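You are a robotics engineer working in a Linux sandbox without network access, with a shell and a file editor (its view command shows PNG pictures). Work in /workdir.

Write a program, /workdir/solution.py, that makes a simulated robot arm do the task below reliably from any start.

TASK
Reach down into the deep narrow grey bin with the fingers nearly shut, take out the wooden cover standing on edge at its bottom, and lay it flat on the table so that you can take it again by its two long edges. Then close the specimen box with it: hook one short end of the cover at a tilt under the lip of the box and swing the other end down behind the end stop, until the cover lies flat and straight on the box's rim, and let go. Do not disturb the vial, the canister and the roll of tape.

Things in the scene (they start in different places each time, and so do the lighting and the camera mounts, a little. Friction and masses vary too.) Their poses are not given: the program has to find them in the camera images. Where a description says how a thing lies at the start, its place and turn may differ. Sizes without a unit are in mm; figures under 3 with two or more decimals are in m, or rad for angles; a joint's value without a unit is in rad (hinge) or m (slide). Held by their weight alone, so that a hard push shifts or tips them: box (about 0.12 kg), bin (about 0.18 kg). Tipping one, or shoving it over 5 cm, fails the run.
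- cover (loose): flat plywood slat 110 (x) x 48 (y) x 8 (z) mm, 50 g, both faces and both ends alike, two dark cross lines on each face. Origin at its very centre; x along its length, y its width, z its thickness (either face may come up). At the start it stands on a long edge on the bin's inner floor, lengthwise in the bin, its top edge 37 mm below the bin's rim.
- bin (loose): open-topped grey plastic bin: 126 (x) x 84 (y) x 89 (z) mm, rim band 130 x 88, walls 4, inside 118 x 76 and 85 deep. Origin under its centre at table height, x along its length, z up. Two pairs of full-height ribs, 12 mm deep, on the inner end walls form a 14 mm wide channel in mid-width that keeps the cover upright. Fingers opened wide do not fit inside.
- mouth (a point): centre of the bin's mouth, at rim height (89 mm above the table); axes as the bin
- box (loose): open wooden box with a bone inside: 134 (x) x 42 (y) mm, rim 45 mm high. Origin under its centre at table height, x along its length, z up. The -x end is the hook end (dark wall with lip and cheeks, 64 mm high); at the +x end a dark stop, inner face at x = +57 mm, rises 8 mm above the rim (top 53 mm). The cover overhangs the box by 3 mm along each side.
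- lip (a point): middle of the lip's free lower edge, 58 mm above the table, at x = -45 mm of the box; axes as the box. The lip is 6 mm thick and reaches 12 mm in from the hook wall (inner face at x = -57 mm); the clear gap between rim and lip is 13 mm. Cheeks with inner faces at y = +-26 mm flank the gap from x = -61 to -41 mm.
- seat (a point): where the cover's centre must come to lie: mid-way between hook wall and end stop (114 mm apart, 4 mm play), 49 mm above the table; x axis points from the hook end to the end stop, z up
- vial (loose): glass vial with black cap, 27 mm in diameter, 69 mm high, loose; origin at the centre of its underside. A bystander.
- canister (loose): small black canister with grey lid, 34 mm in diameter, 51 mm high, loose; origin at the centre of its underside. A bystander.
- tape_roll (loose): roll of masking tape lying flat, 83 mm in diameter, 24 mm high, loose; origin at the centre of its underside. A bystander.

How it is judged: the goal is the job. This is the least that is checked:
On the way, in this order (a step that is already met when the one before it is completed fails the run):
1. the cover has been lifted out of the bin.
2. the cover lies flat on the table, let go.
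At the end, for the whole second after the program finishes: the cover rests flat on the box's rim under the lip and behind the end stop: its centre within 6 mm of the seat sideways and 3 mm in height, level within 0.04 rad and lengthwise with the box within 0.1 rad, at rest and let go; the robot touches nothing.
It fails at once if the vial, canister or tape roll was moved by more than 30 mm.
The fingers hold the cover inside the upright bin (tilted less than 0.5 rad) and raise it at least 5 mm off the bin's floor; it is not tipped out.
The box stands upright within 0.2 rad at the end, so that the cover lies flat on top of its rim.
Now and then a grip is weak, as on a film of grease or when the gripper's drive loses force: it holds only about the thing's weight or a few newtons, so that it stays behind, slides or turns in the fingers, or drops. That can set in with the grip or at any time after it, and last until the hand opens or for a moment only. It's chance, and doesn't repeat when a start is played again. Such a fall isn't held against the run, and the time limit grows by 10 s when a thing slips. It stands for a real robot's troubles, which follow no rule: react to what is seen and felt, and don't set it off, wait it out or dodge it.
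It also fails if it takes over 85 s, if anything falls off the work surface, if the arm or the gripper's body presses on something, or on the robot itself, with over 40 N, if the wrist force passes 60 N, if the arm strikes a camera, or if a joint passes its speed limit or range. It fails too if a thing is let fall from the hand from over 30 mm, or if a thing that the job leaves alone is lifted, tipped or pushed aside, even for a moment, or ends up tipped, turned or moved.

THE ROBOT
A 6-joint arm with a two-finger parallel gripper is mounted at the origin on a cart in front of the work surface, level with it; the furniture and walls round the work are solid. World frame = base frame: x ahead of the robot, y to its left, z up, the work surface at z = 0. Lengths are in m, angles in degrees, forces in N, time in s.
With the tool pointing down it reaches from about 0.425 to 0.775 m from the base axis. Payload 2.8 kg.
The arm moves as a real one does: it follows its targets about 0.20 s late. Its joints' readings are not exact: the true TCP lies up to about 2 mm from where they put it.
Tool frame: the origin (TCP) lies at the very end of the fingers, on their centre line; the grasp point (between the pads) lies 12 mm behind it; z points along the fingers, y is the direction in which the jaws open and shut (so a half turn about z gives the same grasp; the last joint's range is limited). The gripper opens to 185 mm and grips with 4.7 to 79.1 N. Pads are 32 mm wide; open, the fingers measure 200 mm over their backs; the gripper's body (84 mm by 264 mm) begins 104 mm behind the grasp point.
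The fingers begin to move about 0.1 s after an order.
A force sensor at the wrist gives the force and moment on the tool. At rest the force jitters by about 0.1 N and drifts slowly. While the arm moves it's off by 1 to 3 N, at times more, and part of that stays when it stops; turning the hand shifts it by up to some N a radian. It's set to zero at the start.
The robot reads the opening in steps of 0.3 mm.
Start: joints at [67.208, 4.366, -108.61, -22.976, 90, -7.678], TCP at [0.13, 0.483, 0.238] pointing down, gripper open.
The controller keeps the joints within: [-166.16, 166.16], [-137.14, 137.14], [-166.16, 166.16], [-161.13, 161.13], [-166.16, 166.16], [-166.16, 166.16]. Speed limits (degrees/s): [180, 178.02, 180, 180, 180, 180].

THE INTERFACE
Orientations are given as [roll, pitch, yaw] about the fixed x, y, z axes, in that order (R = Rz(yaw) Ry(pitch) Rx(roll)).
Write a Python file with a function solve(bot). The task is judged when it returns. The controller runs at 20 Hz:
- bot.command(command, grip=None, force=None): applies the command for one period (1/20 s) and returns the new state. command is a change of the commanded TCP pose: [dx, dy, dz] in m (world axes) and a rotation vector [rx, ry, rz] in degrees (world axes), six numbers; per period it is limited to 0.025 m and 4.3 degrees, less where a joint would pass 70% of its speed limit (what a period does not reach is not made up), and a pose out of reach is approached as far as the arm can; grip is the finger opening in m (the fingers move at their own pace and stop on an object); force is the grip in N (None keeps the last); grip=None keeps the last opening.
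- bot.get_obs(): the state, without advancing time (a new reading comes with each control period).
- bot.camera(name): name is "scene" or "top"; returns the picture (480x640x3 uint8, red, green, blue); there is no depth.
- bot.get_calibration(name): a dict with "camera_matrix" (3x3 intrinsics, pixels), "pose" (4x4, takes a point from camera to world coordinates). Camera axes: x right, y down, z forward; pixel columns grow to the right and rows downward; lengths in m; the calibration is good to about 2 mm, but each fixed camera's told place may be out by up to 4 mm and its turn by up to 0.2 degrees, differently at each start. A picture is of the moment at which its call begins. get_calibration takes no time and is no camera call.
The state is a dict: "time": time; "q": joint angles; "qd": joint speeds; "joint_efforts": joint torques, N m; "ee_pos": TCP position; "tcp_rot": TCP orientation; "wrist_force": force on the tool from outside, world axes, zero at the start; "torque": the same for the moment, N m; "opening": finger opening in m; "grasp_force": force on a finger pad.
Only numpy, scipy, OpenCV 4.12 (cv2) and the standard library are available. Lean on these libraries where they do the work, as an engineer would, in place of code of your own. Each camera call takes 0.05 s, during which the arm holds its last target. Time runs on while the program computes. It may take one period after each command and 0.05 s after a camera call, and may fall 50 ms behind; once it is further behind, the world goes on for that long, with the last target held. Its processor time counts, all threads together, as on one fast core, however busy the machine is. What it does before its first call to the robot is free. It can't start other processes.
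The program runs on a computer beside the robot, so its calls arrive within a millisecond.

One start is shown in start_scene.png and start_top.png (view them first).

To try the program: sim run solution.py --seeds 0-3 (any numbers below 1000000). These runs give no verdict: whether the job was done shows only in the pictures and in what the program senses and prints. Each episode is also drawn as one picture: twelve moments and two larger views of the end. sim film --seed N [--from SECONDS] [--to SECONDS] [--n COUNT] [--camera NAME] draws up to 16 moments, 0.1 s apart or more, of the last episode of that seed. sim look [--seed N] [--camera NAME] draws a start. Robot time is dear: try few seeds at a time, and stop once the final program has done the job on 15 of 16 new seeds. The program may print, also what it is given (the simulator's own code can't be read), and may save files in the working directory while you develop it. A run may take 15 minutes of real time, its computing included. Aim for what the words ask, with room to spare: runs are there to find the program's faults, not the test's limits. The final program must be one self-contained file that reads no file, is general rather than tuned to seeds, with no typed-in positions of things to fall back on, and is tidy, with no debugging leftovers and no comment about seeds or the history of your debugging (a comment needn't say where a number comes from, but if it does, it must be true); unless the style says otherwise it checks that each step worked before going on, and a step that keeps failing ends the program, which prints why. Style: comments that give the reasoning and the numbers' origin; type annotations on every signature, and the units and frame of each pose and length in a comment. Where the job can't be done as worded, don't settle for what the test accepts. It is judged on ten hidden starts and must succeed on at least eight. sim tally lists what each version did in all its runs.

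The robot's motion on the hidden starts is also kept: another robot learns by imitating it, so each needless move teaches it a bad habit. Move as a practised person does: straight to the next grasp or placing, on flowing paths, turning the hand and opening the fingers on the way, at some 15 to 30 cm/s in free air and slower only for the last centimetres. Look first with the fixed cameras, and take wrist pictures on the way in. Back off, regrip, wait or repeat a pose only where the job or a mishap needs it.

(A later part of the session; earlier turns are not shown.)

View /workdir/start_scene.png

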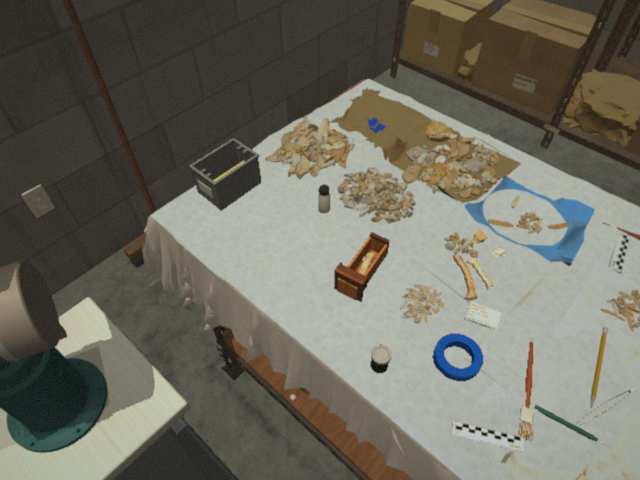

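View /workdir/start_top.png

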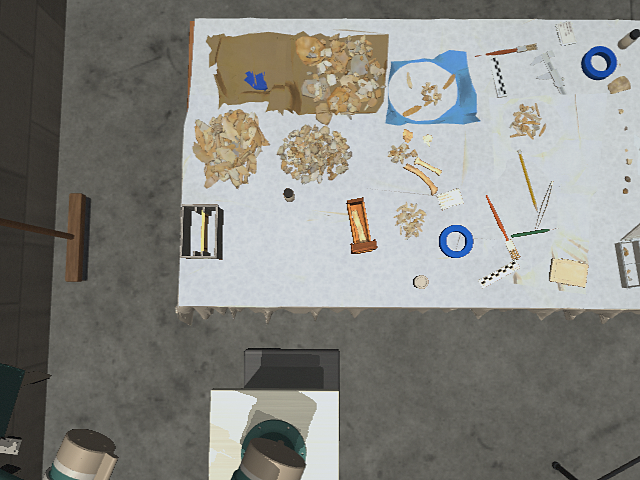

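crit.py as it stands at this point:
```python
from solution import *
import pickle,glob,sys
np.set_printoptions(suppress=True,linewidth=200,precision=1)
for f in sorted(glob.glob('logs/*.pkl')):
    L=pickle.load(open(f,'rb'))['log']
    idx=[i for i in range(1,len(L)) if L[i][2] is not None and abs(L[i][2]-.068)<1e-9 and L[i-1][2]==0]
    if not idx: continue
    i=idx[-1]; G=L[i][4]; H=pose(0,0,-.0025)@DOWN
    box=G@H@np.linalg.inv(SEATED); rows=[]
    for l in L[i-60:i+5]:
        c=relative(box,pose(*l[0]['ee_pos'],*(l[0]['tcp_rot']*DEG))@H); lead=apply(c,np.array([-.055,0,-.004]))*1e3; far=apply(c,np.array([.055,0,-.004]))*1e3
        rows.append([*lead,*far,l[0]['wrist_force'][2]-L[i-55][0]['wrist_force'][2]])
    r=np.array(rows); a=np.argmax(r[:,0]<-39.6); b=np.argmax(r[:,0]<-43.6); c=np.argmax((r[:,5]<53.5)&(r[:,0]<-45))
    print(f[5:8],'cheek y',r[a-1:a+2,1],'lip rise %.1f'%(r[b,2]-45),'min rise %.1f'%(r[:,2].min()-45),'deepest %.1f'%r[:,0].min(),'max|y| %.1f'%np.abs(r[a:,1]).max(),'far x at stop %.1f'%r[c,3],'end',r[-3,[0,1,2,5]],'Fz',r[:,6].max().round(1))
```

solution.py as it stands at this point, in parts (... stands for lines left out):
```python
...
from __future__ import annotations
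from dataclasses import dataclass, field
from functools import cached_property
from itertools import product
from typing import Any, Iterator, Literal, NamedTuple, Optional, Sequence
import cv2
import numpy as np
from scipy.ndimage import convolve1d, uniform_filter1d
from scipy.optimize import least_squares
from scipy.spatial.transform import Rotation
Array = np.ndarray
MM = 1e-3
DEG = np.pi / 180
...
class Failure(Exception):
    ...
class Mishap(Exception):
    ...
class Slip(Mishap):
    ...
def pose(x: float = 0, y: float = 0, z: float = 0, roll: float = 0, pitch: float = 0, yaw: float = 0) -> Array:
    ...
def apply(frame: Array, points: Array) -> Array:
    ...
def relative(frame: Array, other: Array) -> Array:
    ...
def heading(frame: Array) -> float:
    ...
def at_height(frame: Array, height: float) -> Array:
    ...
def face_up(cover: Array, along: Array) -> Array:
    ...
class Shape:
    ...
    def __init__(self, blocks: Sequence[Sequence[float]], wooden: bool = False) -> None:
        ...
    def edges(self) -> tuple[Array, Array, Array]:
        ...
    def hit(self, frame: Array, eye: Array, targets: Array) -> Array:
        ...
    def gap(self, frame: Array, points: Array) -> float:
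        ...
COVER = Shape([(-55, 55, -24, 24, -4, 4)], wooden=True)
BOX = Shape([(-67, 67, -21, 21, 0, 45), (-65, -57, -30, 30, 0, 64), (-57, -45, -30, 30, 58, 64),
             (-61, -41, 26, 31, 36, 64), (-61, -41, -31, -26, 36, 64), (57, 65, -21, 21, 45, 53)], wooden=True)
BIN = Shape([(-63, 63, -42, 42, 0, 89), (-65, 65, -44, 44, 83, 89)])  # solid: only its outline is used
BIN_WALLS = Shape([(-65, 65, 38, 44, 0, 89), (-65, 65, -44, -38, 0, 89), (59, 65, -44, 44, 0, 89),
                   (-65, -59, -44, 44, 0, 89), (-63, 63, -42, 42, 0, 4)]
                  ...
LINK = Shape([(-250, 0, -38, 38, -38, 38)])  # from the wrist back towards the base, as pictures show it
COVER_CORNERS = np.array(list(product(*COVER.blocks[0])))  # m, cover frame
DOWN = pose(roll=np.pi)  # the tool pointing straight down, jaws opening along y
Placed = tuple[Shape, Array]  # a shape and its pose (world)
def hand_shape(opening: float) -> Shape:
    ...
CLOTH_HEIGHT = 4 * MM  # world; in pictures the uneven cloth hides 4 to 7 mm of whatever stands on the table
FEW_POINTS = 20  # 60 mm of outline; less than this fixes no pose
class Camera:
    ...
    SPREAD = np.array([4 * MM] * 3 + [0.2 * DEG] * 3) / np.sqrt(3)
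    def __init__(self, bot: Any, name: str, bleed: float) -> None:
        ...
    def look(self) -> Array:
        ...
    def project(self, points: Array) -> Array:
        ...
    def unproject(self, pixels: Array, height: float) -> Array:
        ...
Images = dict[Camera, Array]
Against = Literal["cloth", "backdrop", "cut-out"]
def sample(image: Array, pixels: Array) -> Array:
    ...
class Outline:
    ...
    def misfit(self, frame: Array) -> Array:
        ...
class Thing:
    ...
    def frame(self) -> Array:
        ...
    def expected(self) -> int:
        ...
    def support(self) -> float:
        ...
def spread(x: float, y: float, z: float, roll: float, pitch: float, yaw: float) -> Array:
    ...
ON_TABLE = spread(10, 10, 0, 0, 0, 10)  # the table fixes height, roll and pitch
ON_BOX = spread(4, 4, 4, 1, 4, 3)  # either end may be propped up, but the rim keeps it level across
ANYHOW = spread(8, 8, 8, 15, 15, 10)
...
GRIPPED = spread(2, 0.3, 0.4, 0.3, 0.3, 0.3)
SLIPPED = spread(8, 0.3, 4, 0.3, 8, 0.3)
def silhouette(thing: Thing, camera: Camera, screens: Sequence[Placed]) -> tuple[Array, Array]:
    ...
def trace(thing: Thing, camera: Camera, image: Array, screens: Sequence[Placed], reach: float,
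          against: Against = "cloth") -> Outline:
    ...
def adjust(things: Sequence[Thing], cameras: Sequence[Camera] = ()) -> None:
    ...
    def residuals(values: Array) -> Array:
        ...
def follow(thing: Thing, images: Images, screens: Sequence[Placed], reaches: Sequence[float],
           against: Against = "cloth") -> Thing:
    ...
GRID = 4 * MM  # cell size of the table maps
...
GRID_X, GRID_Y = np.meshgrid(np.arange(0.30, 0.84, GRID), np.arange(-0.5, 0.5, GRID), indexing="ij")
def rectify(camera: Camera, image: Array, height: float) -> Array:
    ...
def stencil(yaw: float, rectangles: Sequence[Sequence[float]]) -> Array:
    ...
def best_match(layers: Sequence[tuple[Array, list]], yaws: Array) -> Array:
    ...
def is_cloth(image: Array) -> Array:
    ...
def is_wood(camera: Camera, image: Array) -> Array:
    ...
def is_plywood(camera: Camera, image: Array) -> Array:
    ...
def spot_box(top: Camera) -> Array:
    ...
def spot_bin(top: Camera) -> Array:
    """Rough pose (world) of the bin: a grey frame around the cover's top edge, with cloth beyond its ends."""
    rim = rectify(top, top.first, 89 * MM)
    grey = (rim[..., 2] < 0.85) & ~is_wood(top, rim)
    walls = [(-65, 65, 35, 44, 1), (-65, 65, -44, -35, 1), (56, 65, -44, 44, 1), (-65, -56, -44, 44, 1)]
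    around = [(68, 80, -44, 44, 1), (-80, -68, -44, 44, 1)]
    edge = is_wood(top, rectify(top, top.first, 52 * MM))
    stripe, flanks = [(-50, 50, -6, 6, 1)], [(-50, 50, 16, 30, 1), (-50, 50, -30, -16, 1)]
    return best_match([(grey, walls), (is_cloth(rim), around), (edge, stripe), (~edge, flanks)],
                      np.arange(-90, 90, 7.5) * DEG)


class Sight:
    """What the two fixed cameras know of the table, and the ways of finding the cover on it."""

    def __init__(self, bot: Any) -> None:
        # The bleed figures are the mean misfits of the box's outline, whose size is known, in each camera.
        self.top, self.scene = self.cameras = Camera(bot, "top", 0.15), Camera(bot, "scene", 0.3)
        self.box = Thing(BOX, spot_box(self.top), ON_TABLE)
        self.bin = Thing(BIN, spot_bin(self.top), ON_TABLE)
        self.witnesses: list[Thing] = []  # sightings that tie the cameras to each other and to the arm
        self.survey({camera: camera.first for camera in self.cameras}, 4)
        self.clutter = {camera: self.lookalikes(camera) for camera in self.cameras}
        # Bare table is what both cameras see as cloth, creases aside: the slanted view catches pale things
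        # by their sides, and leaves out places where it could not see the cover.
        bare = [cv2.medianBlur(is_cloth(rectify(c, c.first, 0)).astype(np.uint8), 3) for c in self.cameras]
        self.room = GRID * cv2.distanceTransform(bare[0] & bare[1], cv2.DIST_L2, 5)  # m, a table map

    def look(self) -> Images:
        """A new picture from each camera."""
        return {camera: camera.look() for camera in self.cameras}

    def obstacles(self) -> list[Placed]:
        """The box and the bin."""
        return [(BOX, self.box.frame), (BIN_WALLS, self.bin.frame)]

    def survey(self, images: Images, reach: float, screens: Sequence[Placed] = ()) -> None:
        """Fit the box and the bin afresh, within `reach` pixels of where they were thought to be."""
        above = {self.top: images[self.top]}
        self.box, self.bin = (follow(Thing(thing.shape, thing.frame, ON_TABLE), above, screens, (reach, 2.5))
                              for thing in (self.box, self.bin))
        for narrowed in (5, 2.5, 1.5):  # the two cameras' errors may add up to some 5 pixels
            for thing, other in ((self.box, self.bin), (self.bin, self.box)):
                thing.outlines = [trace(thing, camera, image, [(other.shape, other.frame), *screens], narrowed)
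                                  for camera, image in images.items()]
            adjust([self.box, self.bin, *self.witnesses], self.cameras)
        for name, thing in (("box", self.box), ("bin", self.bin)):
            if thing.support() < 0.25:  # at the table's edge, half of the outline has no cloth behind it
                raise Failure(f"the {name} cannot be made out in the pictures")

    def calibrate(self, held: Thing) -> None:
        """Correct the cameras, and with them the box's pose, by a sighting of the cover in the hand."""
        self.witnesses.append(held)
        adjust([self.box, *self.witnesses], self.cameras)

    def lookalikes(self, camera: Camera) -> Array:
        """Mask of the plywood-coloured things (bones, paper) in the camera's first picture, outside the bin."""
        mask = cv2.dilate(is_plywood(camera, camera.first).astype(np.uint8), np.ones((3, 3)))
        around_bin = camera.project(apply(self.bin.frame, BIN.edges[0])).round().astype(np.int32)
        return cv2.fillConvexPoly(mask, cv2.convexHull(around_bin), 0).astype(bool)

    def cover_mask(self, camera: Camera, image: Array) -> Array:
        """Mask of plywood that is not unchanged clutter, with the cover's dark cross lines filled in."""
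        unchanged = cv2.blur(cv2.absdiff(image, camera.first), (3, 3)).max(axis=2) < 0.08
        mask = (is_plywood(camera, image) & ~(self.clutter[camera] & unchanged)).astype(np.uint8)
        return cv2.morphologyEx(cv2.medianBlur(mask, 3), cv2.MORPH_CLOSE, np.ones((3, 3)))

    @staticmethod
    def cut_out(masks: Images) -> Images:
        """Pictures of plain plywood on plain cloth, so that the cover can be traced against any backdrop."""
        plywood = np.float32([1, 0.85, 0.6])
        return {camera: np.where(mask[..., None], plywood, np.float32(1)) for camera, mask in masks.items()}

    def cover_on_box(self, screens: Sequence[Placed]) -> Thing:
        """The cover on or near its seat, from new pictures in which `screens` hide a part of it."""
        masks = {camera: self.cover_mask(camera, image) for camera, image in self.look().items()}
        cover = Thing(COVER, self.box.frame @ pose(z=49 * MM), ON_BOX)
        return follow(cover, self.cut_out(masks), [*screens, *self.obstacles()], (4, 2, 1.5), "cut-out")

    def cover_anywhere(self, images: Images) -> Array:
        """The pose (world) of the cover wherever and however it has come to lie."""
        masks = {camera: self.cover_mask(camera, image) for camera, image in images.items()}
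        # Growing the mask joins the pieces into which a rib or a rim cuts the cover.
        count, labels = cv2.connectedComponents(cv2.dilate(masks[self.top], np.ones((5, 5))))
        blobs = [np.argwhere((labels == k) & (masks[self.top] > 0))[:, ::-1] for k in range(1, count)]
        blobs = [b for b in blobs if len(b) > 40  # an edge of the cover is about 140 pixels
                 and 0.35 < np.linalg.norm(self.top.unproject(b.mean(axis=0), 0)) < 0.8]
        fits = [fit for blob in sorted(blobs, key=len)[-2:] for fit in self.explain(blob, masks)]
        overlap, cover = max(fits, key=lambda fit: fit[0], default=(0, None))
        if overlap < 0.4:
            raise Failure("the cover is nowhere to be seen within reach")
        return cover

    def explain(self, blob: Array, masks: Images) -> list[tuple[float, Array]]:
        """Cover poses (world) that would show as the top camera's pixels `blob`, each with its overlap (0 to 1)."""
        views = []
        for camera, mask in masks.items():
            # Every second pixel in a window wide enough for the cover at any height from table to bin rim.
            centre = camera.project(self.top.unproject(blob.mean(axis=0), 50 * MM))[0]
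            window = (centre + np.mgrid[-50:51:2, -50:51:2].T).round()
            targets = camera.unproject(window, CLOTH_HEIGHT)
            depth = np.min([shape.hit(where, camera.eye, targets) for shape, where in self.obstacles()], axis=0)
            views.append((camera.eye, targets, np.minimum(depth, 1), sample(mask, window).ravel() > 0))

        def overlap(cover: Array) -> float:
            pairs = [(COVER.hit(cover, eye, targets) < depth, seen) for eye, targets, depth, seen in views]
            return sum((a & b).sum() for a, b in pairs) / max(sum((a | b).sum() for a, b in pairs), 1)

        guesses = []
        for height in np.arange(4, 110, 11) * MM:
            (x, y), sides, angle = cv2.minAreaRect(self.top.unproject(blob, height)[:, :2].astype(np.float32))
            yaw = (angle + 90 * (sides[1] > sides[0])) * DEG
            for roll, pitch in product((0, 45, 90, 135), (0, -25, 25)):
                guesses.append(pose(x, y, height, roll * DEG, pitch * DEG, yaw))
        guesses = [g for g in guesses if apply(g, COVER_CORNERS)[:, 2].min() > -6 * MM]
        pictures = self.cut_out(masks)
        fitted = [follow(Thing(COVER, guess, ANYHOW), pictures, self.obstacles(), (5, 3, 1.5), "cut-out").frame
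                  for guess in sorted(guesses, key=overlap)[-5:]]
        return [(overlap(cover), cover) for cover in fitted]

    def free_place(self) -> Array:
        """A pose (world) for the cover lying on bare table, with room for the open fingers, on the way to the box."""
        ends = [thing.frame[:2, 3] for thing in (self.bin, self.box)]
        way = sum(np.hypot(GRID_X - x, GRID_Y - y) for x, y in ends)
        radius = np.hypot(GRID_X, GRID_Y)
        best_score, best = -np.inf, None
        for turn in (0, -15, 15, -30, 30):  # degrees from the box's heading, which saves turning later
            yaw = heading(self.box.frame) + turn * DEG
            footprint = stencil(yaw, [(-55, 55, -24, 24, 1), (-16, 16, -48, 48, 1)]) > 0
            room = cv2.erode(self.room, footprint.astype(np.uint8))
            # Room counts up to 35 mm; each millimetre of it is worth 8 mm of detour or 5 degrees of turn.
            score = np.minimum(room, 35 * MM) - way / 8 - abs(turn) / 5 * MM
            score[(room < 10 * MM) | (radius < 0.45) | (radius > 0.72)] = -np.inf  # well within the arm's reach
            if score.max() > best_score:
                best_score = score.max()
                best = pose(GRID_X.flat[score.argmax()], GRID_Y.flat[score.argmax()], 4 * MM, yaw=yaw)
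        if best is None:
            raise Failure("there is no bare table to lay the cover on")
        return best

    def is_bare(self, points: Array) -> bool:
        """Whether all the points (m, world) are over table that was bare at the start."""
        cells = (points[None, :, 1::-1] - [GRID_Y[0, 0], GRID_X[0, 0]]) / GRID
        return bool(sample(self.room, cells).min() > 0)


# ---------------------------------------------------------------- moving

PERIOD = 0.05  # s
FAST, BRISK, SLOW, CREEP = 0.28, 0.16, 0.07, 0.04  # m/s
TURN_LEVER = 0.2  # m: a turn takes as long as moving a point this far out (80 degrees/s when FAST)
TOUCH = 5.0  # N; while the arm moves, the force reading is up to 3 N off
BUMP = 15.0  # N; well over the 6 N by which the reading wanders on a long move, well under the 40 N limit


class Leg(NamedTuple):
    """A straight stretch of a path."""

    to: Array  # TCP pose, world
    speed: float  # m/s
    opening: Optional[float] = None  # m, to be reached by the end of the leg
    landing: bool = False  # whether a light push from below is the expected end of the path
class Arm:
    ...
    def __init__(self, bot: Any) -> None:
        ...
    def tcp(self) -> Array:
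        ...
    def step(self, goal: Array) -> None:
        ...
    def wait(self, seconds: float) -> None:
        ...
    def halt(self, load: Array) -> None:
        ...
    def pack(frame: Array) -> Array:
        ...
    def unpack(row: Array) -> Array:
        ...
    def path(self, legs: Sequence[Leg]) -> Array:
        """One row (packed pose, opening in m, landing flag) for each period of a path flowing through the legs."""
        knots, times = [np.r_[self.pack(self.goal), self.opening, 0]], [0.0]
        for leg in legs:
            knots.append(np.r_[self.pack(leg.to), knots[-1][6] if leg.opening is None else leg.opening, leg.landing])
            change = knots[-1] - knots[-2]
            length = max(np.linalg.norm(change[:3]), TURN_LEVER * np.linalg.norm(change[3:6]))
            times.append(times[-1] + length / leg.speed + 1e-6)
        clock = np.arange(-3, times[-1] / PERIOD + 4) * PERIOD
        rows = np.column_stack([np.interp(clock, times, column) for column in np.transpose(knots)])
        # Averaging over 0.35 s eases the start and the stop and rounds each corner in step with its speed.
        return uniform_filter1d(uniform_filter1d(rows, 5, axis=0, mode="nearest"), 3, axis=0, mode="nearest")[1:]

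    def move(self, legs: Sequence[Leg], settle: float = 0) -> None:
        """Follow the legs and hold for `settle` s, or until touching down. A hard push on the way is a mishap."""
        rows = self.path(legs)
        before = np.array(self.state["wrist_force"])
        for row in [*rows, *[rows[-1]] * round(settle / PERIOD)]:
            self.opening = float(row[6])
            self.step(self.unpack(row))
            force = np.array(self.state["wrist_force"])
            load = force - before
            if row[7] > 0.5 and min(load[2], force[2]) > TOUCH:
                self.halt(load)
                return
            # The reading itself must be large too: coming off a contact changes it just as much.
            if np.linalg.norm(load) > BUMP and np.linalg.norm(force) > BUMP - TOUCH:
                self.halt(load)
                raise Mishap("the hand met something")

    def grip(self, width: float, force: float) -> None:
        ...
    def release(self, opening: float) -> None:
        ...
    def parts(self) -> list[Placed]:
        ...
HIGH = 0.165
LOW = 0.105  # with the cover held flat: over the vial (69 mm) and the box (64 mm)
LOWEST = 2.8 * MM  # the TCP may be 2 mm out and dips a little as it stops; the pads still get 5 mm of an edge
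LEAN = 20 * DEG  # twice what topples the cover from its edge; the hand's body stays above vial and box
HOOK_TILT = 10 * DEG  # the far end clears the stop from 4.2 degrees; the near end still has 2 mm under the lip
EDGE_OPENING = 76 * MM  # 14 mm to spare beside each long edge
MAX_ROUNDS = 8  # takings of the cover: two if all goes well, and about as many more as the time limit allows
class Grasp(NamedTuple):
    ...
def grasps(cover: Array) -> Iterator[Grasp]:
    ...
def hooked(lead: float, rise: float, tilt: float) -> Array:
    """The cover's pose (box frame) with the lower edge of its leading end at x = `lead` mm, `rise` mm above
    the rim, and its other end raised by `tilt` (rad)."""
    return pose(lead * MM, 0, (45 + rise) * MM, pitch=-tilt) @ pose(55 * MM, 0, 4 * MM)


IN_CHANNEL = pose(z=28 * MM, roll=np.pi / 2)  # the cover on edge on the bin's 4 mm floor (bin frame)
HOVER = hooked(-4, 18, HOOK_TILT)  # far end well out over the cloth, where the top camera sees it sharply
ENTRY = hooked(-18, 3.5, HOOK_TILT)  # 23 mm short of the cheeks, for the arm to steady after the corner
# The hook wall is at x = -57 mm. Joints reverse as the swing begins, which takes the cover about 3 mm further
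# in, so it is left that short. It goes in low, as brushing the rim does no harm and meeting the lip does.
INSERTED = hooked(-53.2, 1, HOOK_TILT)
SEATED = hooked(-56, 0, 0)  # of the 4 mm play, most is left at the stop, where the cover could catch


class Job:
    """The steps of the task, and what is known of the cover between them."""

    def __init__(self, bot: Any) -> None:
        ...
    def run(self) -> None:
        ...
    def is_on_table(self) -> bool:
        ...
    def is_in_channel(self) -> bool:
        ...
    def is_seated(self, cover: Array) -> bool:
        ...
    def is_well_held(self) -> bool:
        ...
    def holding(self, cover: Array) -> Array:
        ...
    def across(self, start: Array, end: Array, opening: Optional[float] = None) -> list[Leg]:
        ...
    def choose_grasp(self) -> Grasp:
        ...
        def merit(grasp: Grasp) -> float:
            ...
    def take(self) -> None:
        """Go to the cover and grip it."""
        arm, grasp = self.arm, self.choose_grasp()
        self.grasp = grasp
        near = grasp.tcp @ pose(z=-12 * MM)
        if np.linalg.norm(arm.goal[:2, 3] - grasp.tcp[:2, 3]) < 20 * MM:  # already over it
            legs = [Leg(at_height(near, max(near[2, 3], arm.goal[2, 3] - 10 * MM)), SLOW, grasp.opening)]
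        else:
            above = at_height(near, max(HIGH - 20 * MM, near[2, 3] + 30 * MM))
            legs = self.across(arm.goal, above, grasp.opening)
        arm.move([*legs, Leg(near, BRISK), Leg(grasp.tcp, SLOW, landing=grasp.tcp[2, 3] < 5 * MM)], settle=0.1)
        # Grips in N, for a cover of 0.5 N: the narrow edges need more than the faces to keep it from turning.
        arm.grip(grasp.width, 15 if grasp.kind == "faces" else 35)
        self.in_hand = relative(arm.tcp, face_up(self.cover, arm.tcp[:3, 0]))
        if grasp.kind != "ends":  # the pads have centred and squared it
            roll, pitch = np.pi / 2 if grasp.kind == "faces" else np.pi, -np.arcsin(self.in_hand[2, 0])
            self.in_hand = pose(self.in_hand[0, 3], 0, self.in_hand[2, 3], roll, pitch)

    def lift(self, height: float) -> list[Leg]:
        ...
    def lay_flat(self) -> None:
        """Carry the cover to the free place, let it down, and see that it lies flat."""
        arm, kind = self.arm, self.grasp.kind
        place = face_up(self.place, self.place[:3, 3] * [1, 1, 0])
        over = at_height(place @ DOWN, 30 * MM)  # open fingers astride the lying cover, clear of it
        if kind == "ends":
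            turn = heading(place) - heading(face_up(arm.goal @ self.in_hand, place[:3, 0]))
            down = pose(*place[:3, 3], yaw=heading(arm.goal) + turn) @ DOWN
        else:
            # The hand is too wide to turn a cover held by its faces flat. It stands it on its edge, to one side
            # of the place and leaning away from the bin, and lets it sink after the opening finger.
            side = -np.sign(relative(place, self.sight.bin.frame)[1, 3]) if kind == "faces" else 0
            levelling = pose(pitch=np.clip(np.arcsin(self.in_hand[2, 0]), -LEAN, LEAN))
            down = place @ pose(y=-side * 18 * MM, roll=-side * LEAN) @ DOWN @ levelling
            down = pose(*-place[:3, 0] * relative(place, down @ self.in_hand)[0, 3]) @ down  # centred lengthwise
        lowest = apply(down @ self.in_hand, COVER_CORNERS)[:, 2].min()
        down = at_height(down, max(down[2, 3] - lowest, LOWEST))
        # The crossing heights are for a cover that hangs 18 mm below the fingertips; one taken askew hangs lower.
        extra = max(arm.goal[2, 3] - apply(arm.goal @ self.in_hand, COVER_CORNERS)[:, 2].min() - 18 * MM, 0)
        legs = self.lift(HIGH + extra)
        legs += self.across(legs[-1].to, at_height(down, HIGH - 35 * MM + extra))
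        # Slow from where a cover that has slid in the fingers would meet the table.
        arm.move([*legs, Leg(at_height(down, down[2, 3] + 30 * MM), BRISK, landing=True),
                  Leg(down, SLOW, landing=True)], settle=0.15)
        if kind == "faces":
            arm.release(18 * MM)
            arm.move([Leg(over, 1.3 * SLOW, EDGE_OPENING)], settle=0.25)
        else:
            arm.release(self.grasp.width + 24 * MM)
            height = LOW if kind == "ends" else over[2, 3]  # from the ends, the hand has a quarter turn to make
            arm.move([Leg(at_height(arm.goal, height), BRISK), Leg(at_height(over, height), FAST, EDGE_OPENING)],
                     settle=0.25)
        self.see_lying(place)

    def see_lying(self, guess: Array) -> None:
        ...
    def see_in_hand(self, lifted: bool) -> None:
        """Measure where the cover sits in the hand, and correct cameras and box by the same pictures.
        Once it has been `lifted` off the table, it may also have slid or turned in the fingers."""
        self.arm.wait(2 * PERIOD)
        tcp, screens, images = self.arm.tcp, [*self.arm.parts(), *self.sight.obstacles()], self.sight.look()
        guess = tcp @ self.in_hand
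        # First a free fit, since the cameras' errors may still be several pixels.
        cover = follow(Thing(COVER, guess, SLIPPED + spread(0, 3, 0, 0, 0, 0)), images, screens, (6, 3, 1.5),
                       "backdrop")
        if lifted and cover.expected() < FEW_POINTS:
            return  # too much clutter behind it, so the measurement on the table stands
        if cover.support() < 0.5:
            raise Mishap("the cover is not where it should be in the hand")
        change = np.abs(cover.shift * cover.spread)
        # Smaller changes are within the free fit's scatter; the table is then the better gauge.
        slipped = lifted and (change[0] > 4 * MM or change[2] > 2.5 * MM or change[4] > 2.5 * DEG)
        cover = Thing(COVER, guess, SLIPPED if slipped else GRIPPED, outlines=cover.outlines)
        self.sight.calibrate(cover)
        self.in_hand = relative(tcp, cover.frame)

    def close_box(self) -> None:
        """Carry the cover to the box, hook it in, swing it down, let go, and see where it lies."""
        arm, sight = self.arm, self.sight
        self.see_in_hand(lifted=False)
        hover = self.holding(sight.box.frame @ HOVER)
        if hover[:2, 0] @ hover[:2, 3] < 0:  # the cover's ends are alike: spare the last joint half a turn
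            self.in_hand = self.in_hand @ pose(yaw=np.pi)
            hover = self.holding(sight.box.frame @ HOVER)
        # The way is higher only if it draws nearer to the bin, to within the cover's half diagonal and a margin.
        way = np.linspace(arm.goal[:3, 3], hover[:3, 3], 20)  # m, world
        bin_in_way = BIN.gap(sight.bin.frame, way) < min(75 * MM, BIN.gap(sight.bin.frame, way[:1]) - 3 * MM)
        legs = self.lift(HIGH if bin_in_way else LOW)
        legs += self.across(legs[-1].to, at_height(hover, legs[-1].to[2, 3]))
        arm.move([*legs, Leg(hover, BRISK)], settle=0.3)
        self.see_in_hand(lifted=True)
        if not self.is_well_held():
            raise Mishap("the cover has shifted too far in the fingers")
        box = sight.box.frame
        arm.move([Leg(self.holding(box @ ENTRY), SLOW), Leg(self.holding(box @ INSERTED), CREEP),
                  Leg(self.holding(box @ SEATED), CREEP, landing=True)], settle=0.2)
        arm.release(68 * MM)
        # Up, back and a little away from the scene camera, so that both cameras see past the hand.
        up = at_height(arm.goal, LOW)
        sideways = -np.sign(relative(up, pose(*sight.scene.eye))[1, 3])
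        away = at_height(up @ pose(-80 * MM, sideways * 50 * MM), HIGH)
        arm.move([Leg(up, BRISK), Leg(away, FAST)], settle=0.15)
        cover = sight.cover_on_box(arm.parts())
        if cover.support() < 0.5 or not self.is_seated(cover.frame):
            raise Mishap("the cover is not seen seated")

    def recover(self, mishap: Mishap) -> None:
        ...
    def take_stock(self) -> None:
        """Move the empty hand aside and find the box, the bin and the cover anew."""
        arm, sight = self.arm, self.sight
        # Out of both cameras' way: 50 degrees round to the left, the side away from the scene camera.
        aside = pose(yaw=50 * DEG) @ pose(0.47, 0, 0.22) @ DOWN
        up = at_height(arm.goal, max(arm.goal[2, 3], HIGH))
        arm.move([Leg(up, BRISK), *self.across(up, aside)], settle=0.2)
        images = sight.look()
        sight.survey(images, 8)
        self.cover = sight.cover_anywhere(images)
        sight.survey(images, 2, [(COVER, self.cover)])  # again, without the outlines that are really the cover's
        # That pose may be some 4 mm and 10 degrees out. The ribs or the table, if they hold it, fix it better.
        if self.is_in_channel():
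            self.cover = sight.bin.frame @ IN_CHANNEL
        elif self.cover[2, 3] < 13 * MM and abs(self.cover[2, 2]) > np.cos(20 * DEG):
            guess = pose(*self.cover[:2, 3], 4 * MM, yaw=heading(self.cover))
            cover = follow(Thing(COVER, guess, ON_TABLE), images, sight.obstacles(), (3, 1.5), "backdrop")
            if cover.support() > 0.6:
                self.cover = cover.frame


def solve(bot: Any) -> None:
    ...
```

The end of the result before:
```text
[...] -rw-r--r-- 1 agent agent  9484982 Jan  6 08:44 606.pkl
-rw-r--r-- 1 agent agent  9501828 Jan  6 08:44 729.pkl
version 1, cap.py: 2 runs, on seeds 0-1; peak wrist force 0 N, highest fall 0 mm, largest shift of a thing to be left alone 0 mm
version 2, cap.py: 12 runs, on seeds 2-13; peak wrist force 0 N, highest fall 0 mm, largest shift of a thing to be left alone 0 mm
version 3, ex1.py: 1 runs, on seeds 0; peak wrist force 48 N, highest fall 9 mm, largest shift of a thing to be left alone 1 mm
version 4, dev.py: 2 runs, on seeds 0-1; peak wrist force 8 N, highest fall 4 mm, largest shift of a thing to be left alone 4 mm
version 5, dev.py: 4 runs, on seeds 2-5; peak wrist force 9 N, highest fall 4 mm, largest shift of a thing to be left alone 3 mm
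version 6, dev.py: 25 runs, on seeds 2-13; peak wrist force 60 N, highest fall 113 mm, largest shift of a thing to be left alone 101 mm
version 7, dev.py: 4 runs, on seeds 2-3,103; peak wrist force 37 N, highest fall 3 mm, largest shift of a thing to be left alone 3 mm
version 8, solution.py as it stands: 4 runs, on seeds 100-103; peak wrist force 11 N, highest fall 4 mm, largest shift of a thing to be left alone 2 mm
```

```bash
cd /workdir && python3 crit.py; cat > ins.py <<'E'
from solution import *
import pickle,glob,sys
np.set_printoptions(suppress=True,linewidth=250,precision=1)
for f in sorted(glob.glob('logs/*.pkl')):
    L=pickle.load(open(f,'rb'))['log']
    idx=[i for i in range(1,len(L)) if L[i][2] is not None and abs(L[i][2]-.068)<1e-9 and L[i-1][2]==0]
    if not idx: continue
    i=idx[-1]
    j=max(k for k in range(1,i) if L[k][0]['time']-L[k-1][0]['time']>.09)
    F=np.array([l[0]['wrist_force'][2] for l in L[j:i]])-L[j-1][0]['wrist_force'][2]
    print(f[5:8],'Fz',F[::2]); print('    trimz',np.array([l[5][2] for l in L[j:i:2]])*1e3)
    print('    errz ',np.array([l[0]['ee_pos'][2]-L[j+2*n-4][4][2,3] for n,l in enumerate(L[j:i:2])])*1e3)
E
python3 ins.py
```

```text
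172 cheek y [0.5 0.6 0.6] lip rise 1.9 min rise -0.7 deepest -57.4 max|y| 0.8 far x at stop 52.7 end [-54.1  -0.8  45.4  45.7] Fz 1.5
244 cheek y [-0.5 -0.3 -0. ] lip rise 2.1 min rise -0.3 deepest -56.8 max|y| 1.1 far x at stop 53.0 end [-54.4  -0.6  45.4  45.6] Fz 3.5
395 cheek y [-0.1 -0.2 -0.2] lip rise 1.9 min rise -0.4 deepest -56.8 max|y| 1.3 far x at stop 53.0 end [-54.5   1.3  45.2  45.4] Fz 1.9
437 cheek y [-0.  -0.1 -0.3] lip rise 2.2 min rise -0.2 deepest -56.5 max|y| 1.0 far x at stop 53.5 end [-54.5   1.   45.5  45.9] Fz 2.6
444 cheek y [-0.2 -0.2 -0.1] lip rise -2.5 min rise -5.5 deepest -56.9 max|y| 1.3 far x at stop 63.1 end [-56.4   1.   43.9  43.4] Fz 11.0
522 cheek y [ 0.1  0.  -0. ] lip rise 1.2 min rise -0.6 deepest -56.3 max|y| 2.1 far x at stop 53.5 end [-54.6   2.1  45.5  45.7] Fz 4.0
564 cheek y [-0.1  0.1  0.2] lip rise 2.1 min rise -0.2 deepest -57.4 max|y| 0.8 far x at stop 52.7 end [-54.   -0.8  45.3  45.5] Fz 1.7
606 cheek y [-0.4 -0.4 -0.4] lip rise 1.4 min rise -0.6 deepest -56.5 max|y| 1.9 far x at stop 53.3 end [-54.5   1.8  45.5  45.7] Fz 2.0
687 cheek y [0.3 0.4 0.4] lip rise 2.1 min rise -0.4 deepest -57.3 max|y| 1.2 far x at stop 52.4 end [-53.8  -1.2  45.4  45.7] Fz 1.9
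729 cheek y [0.7 0.7 0.7] lip rise 2.2 min rise -0.3 deepest -57.0 max|y| 1.6 far x at stop 52.7 end [-54.   -1.6  45.3  45.5] Fz 2.0
963 cheek y [-0.6 -0.6 -0.5] lip rise 2.0 min rise -0.3 deepest -56.6 max|y| 1.7 far x at stop 53.1 end [-54.6   1.7  45.3  45.6] Fz 2.1
172 Fz [-0.1 -0.2 -0.2 -0.2  0.3 -0.5 -0.4 -0.2 -0.7 -0.3 -0.3 -0.4 -0.6 -0.3 -0.6  0.4 -0.7 -0.1  0.2  0.1  0.4  0.1 -0.1 -0.2 -0.   0.2]
    trimz [-2.  -2.1 -2.1 -2.2 -2.3 -2.3 -1.9 -1.5 -1.  -0.6 -0.1  0.2  0.3  0.1 -0.1 -0.6 -0.8 -0.5 -0.3 -0.1  0.   0.1  0.1  0.1  0.1 -0.1]
    errz  [ 0.7 -0.3 -1.2 -2.9 -4.2 -4.2 -3.1 -2.2 -3.2 -3.3 -1.8 -0.5  0.2  0.5  0.8  0.5 -2.  -1.8 -1.6 -1.5 -1.3 -1.1 -0.8 -0.3  0.4  0.7]
244 Fz [ 0.1  0.1  0.4  0.7  0.5  0.1 -0.2  0.2  0.2  0.8  0.1  0.1  0.2 -0.3 -0.9  0.9  1.1  1.6  1.9  2.   3.1  3.   2.5  1.3  1.   0.5]
    trimz [-1.8 -1.7 -1.6 -1.7 -1.9 -2.  -1.8 -1.3 -0.9 -0.4  0.   0.4  0.5  0.3  0.1 -0.4 -0.6 -0.4 -0.3 -0.3 -0.2 -0.1 -0.  -0.  -0.  -0. ]
    errz  [-0.3 -0.7 -1.3 -2.4 -3.6 -3.8 -2.9 -1.7 -2.  -2.7 -1.9 -0.7  0.2  0.6  0.8  0.4 -1.6 -1.4 -1.3 -1.3 -1.3 -1.2 -0.9 -0.5  0.   0.4]
395 Fz [ 0.  -0.1 -0.1  0.3 -0.   0.1 -0.5 -0.1 -0.3  0.6 -0.1  0.1  0.3  0.2 -0.4  1.   0.5  1.   1.6  1.3  1.4  1.6  1.3  1.1  0.1  0.1]
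    trimz [-1.4 -1.6 -1.7 -1.9 -2.1 -2.2 -1.9 -1.5 -1.  -0.6 -0.1  0.3  0.3  0.2 -0.1 -0.4 -0.7 -0.5 -0.4 -0.3 -0.2 -0.2 -0.2 -0.1 -0.1 -0.2]
    errz  [ 0.8  0.1 -0.8 -2.3 -3.7 -4.  -3.1 -2.1 -3.  -2.9 -1.8 -0.7  0.2  0.5  0.5  0.9 -1.7 -1.5 -1.4 -1.3 -1.2 -1.1 -1.  -0.5  0.   0.4]
437 Fz [ 0.1  0.   0.2  0.4 -0.1 -0.1 -0.3  0.   2.4  0.5 -0.2 -0.2 -0.3 -0.2 -0.5  0.4  2.2  1.8  1.5  1.7  2.   1.3  1.6 -0.2 -0.1  0.2]
    trimz [-2.  -1.8 -1.7 -1.7 -2.  -2.1 -1.8 -1.3 -0.9 -0.4  0.   0.4  0.4  0.2 -0.1 -0.5 -0.8 -0.6 -0.5 -0.5 -0.4 -0.4 -0.4 -0.4 -0.4 -0.6]
    errz  [-0.3 -0.7 -1.3 -2.6 -3.8 -3.8 -2.8 -2.2 -3.1 -2.5 -1.6 -0.5  0.4  0.6  0.7  0.6 -1.7 -1.4 -1.3 -1.2 -1.1 -1.1 -0.9 -0.3  0.5  0.8]
444 Fz [ 0.   0.3  0.2  0.2 -0.2 -0.4 -0.1  3.4  8.7  8.7  8.2  7.7  7.6  7.8  5.8  8.3 10.1 10.6 10.5  6.6]
    trimz [-1.7 -2.  -2.3 -2.6 -2.9 -2.8 -2.4 -2.  -1.5 -1.1 -0.6 -0.3 -0.1  0.1  0.1 -0.1 -0.3 -0.2  0.   0.2]
    errz  [ 1.   0.9 -0.3 -2.3 -4.1 -4.4 -3.5 -2.3 -2.  -1.7 -1.3 -1.  -0.7 -0.5 -0.  -0.3 -1.2 -1.3 -1.3  0. ]
522 Fz [-0.1  0.1  0.7  0.4  0.4  0.4 -0.4  0.5  3.7  1.5 -0.  -0.  -0.   0.1 -0.6  1.6  2.   2.   2.2  2.8  2.7  2.7  2.2  1.8  0.5  0.4]
    trimz [-1.2 -1.4 -1.8 -2.3 -2.7 -2.8 -2.4 -2.  -1.5 -1.1 -0.6 -0.2  0.1  0.1  0.  -0.4 -0.5 -0.3 -0.2 -0.1 -0.1 -0.   0.   0.   0.  -0.1]
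    errz  [ 0.9  0.8  0.6 -1.5 -3.7 -4.2 -3.4 -2.9 -3.4 -2.8 -2.2 -1.4 -0.5  0.   0.6  0.2 -1.7 -1.5 -1.4 -1.3 -1.2 -1.1 -0.9 -0.4  0.2  0.5]
564 Fz [ 0.1 -0.2  0.1  0.2 -0.5 -0.5 -1.1 -0.1  0.2  0.4 -0.  -0.1 -0.4 -0.1 -0.7  0.3 -0.4  0.7  0.9  1.   0.8  1.6  0.8  0.1 -0.4 -0.2]
    trimz [-1.2 -1.4 -1.6 -1.9 -2.2 -2.3 -1.9 -1.5 -1.  -0.6 -0.1  0.3  0.4  0.2  0.  -0.4 -0.7 -0.5 -0.4 -0.2 -0.2 -0.1 -0.1 -0.1 -0.1 -0.1]
    errz  [ 1.   0.4 -0.6 -2.2 -3.8 -4.  -3.1 -2.  -2.4 -3.  -2.  -0.8  0.1  0.5  0.8  0.6 -1.7 -1.6 -1.4 -1.3 -1.2 -1.1 -0.9 -0.4  0.2  0.5]
606 Fz [ 0.  -0.4  0.3  0.7  0.4 -0.4  0.  -0.2  2.2  0.8 -0.1 -0.6 -0.2  0.3 -0.4 -0.6  1.1  1.6  1.5  1.3  1.1  1.   0.9  0.4 -0.  -0.2]
    trimz [-0.8 -0.9 -1.2 -1.7 -2.1 -2.5 -2.3 -1.9 -1.4 -1.  -0.5 -0.1  0.1  0.1 -0.1 -0.5 -0.5 -0.3 -0.2 -0.   0.1  0.1  0.2  0.2  0.2  0.1]
    errz  [ 0.6  0.6  1.1  0.4 -2.3 -3.3 -2.7 -2.2 -3.5 -2.9 -2.2 -1.1 -0.3  0.1  0.8 -0.2 -1.9 -1.6 -1.5 -1.4 -1.2 -1.1 -0.8 -0.4  0.2  0.6]
687 Fz [-0.   0.1  0.3  0.3  0.1 -0.4 -0.1 -0.3  0.1 -0.3  0.3 -0.  -0.2 -0.4 -0.9 -0.5 -0.   0.9  1.2  1.4  1.1  1.6  0.9  0.4  0.1 -0.3]
    trimz [-2.  -1.8 -1.7 -1.7 -2.  -2.  -1.7 -1.3 -0.8 -0.4  0.1  0.4  0.4  0.2 -0.1 -0.5 -0.7 -0.5 -0.3 -0.2 -0.   0.   0.1  0.1  0.1  0. ]
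    errz  [-0.3 -0.8 -1.4 -2.7 -3.8 -3.8 -2.8 -1.8 -2.6 -2.9 -1.7 -0.5  0.4  0.6  0.9  0.3 -1.9 -1.6 -1.5 -1.4 -1.3 -1.2 -0.9 -0.4  0.2  0.5]
729 Fz [-0.1  0.1  0.2  0.4  0.7 -0.2 -0.2  0.5  0.7  0.6 -0.2  0.1 -0.1  0.2 -0.7  0.6  1.8  1.7  1.7  1.8  1.2  1.5  1.1  0.5 -0.7 -0.4]
    trimz [-2.  -1.8 -1.7 -1.8 -2.  -2.  -1.8 -1.3 -0.9 -0.4  0.   0.4  0.4  0.2 -0.1 -0.5 -0.6 -0.4 -0.3 -0.2 -0.1 -0.   0.   0.   0.   0. ]
    errz  [-0.3 -0.8 -1.4 -2.7 -3.8 -3.9 -2.8 -2.  -3.1 -2.7 -1.6 -0.5  0.4  0.6  0.9  0.2 -1.8 -1.6 -1.4 -1.3 -1.3 -1.2 -0.9 -0.5  0.1  0.5]
963 Fz [ 0.   0.2  0.2  0.2 -0.  -0.3 -0.4  0.3  0.1  0.3 -0.1 -0.6 -0.2 -0.7 -0.4  0.6  0.8  1.5  1.9  1.5  1.5  1.8  1.5  1.   0.1  0. ]
    trimz [-1.5 -1.4 -1.4 -1.6 -1.9 -2.  -1.8 -1.3 -0.9 -0.4  0.   0.4  0.4  0.2 -0.  -0.4 -0.6 -0.5 -0.3 -0.2 -0.1 -0.1 -0.  -0.  -0.  -0.1]
    errz  [-0.1 -0.4 -1.  -2.2 -3.5 -3.8 -2.9 -1.8 -2.4 -2.9 -1.8 -0.6  0.3  0.6  0.7  0.5 -1.7 -1.6 -1.5 -1.3 -1.2 -1.1 -0.8 -0.4  0.1  0.3]
```

```bash
cd /workdir && cp solution.py v8.py && python3 - <<'E'
s=open('solution.py').read()
def rep(old,new):
    global s
    assert s.count(old)==1,(s.count(old),old); s=s.replace(old,new)
rep('''TOUCH = 5.0  # N; while''','''BRUSH = 2.5  # N; on the short, slow way into the box the reading wanders by about 1 N
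TOUCH = 5.0  # N; while''')
rep('''    landing: bool = False  # whether a light push from below is the expected end of the path''',
    '''    landing: float = np.inf  # N: a push from below of this much ends the path, as having touched down''')
rep('''        """One row (packed pose, opening in m, landing flag) for each period of a path flowing through the legs."""
        knots, times = [np.r_[self.pack(self.goal), self.opening, 0]], [0.0]
        for leg in legs:
            knots.append(np.r_[self.pack(leg.to), knots[-1][6] if leg.opening is None else leg.opening, leg.landing])
''','''        """One row (packed pose, opening in m, landing in N) for each period of a path flowing through the legs."""
        knots, times = [np.r_[self.pack(self.goal), self.opening]], [0.0]
        for leg in legs:
            knots.append(np.r_[self.pack(leg.to), knots[-1][6] if leg.opening is None else leg.opening])
''')
rep('''        return uniform_filter1d(uniform_filter1d(rows, 5, axis=0, mode="nearest"), 3, axis=0, mode="nearest")[1:]
''','''        rows = uniform_filter1d(uniform_filter1d(rows, 5, axis=0, mode="nearest"), 3, axis=0, mode="nearest")
        return np.column_stack([rows, [legs[k].landing for k in np.searchsorted(times[1:-1], clock)]])[1:]
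''')
rep('''if row[7] > 0.5 and min(load[2], force[2]) > TOUCH:''','''if min(load[2], force[2]) > row[7]:''')
rep('''        arm.move([*legs, Leg(near, BRISK), Leg(grasp.tcp, SLOW, landing=grasp.tcp[2, 3] < 5 * MM)], settle=0.1)
''','''        landing = TOUCH if grasp.tcp[2, 3] < 5 * MM else np.inf  # that low, the fingertips may meet the table
        arm.move([*legs, Leg(near, BRISK), Leg(grasp.tcp, SLOW, landing=landing)], settle=0.1)
''')
rep('''        # Slow from where a cover that has slid in the fingers would meet the table.
        arm.move([*legs, Leg(at_height(down, down[2, 3] + 30 * MM), BRISK, landing=True),
                  Leg(down, SLOW, landing=True)], settle=0.15)
''','''        # Watchful from where a cover that has turned in the fingers would meet the table, slow from where one
        # that has slid would.
        arm.move([*legs, Leg(pose(z=70 * MM) @ down, BRISK), Leg(pose(z=30 * MM) @ down, BRISK, landing=TOUCH),
                  Leg(down, SLOW, landing=TOUCH)], settle=0.15)
''')
rep('''        # Smaller changes are within the free fit's scatter; the table is then the better gauge.
        slipped = lifted and (change[0] > 4 * MM or change[2] > 2.5 * MM or change[4] > 2.5 * DEG)
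''','''        # The free fit scatters by half as much as this; for smaller changes the table is the better gauge.
        slipped = lifted and (change[0] > 4 * MM or change[2] > 2.5 * MM or change[4] > 5 * DEG)
''')
rep('''        box = sight.box.frame
        arm.move([Leg(self.holding(box @ ENTRY), SLOW), Leg(self.holding(box @ INSERTED), CREEP),
                  Leg(self.holding(box @ SEATED), CREEP, landing=True)], settle=0.2)
''','''        self.hook_in()
''')
rep('''    def close_box(self) -> None:
''','''    def hook_in(self) -> None:
        """Slide the held cover under the lip and swing it down, easing up if it meets the rim too soon."""
        arm, box = self.arm, self.sight.box.frame
        steps = [(ENTRY, SLOW, BRUSH), (INSERTED, CREEP, BRUSH), (SEATED, CREEP, TOUCH)]
        for _ in range(3):
            arm.move([Leg(self.holding(box @ to), speed, landing=push) for to, speed, push in steps], settle=0.2)
            cover = relative(box, arm.goal @ self.in_hand)
            tilt = np.arcsin(cover[2, 0])
            if tilt < 5 * DEG:  # the far end is down to the stop's height or lower
                return
            # The leading edge hangs lower than was thought. The halt has just freed it, so it goes on at that
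            # height, and 3 mm further, which is about how far it can have dragged the box.
            box = box @ pose(-3 * MM, 0, apply(cover, np.array([-55, 0, -4]) * MM)[2] - 46 * MM)
            steps = steps[-2:] if tilt > HOOK_TILT - DEG else steps[-1:]
        raise Mishap("the cover keeps catching on the box")

    def close_box(self) -> None:
''')
rep('''ENTRY = hooked(-18, 3.5, HOOK_TILT)  # 23 mm short of the cheeks, for the arm to steady after the corner
''','''# The arm dips 3 mm after this corner, and an edge rubbing on the rim drags the light box along. So the cover
# comes in high, 25 mm short of the cheeks, on a slope that reaches the lip in the middle of the gap.
ENTRY = hooked(-16, 6.5, HOOK_TILT)
''')
rep('''# in, so it is left that short. It goes in low, as brushing the rim does no harm and meeting the lip does.
''','''# in, so it is left that short.
''')
rep('''    def survey(self, images: Images, reach: float, screens: Sequence[Placed] = ()) -> None:
        """Fit the box and the bin afresh, within `reach` pixels of where they were thought to be."""
        above = {self.top: images[self.top]}
        self.box, self.bin = (follow(Thing(thing.shape, thing.frame, ON_TABLE), above, screens, (reach, 2.5))
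                              for thing in (self.box, self.bin))
''','''    def survey(self, images: Images, reach: float, screens: Sequence[Placed] = (),
               slides: Sequence[float] = (0,)) -> None:
        """Fit the box and the bin afresh, within `reach` pixels of where they were thought to be, or of that
        place shifted lengthwise by one of `slides` (m)."""
        above = {self.top: images[self.top]}
        self.box, self.bin = (
            max((follow(Thing(thing.shape, thing.frame @ pose(slide), ON_TABLE), above, screens, (reach, 2.5))
                 for slide in slides), key=Thing.support) for thing in (self.box, self.bin))
''')
rep('''        sight.survey(images, 8)
''','''        sight.survey(images, 6, slides=np.array([0, -15, -30, 15]) * MM)  # the cover shoves the box lengthwise
''')
open('solution.py','w').write(s)
E
awk 'length>120' solution.py; grep -n "landing" solution.py; cat faults.py
cat > rs.py <<'E'
import pickle,sys,time,numpy as np,cv2
import solution as S
from solution import *
np.set_printoptions(suppress=True,linewidth=200,precision=2)
L=pickle.load(open('logs/%s.pkl'%sys.argv[1],'rb'))
class B:
    def __init__(s): s.q=[p[2] for p in L['pics'][:2]+L['pics'][-2:]]
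    def get_calibration(s,n): return L['cal'][n]
    def camera(s,n): return s.q.pop(0)
def p6(T): return np.r_[T[:3,3]*1e3,Rotation.from_matrix(T[:3,:3]).as_euler('xyz',degrees=True)]
s=Sight(B()); b0=s.box.frame; n0=s.bin.frame; im=s.look(); t=time.time()
for sl in (0,-15,-30,15):
    f=follow(Thing(BOX,b0@pose(sl*MM),ON_TABLE),{s.top:im[s.top]},(),(6,2.5)); print(sl,p6(relative(b0,f.frame))[[0,1,5]],f.support())
s.survey(im,6,slides=np.array([0,-15,-30,15])*MM); print('box',p6(relative(b0,s.box.frame)),s.box.support(),'bin',p6(relative(n0,s.bin.frame)))
c=s.cover_anywhere(im); s.survey(im,2,[(COVER,c)]); print('box',p6(relative(b0,s.box.frame)),s.box.support(),'cover',p6(relative(s.box.frame,c)),time.time()-t)
E
python3 rs.py 444
```

```text
570:    landing: float = np.inf  # N: a push from below of this much ends the path, as having touched down
638:        """One row (packed pose, opening in m, landing in N) for each period of a path flowing through the legs."""
649:        return np.column_stack([rows, [legs[k].landing for k in np.searchsorted(times[1:-1], clock)]])[1:]
869:        landing = TOUCH if grasp.tcp[2, 3] < 5 * MM else np.inf  # that low, the fingertips may meet the table
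870:        arm.move([*legs, Leg(near, BRISK), Leg(grasp.tcp, SLOW, landing=landing)], settle=0.1)
913:        arm.move([*legs, Leg(pose(z=70 * MM) @ down, BRISK), Leg(pose(z=30 * MM) @ down, BRISK, landing=TOUCH),
914:                  Leg(down, SLOW, landing=TOUCH)], settle=0.15)
958:            arm.move([Leg(self.holding(box @ to), speed, landing=push) for to, speed, push in steps], settle=0.2)
"""Development only: provoke mishaps by opening the fingers for a moment, or by spoiling the box's pose."""
import numpy as np, solution as S
def make(specs):
    specs=[dict(s) for s in specs]; st=dict(left=0,w=0)
    def hook(r,c,g,f):
        j=r.job; a=j.arm
        if st['left']>0:
            st['left']-=1; return c,st['w'],f
        if specs and r.phase==specs[0]['phase'] and a.held_width:
            s=specs[0]; p=a.state['ee_pos']; d=np.linalg.norm(p[:2]-j.grasp.tcp[:2,3])
            lead=S.apply(S.relative(j.sight.box.frame,a.tcp@j.in_hand),np.array([-.055,0,0]))
            if eval(s['when'],dict(z=p[2],d=d,lead=lead,n=len(j.sight.witnesses),abs=abs)):
                specs.pop(0); print('   inject at %.2f'%a.state['time'])
                if 'box' in s:
                    dx,dy=s['box']; b=j.sight.box; b.guess=b.guess@S.pose(dx,dy)
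                    oc=j.sight.calibrate
                    def once(h):
                        oc(h); j.sight.box.guess=j.sight.box.guess@S.pose(dx,dy); del j.sight.calibrate
                    b.guess=b.guess@S.pose(-dx,-dy); j.sight.calibrate=once
                else:
                    st['left']=s.get('n',5)-1; st['w']=a.held_width+s.get('w',.003); return c,st['w'],f
        return c,g,f
    return hook
0 [-13.89  -0.28   0.33] 0.28076923076923077
-15 [-13.91  -0.31   0.41] 0.2727272727272727
-30 [-30.26  -0.04  -0.14] 0.6926406926406926
15 [ 9.34 -0.47 -0.12] 0.17209302325581396
box [-31.92  -0.72   0.     0.     0.    -0.1 ] 0.6947890818858561 bin [-3.71 -1.18  0.    0.    0.    0.19]
box [-31.4   -0.68   0.     0.     0.    -0.1 ] 0.9282868525896414 cover [26.1   0.69 55.29 19.7  -6.32  0.05] 0.34075403213500977
```

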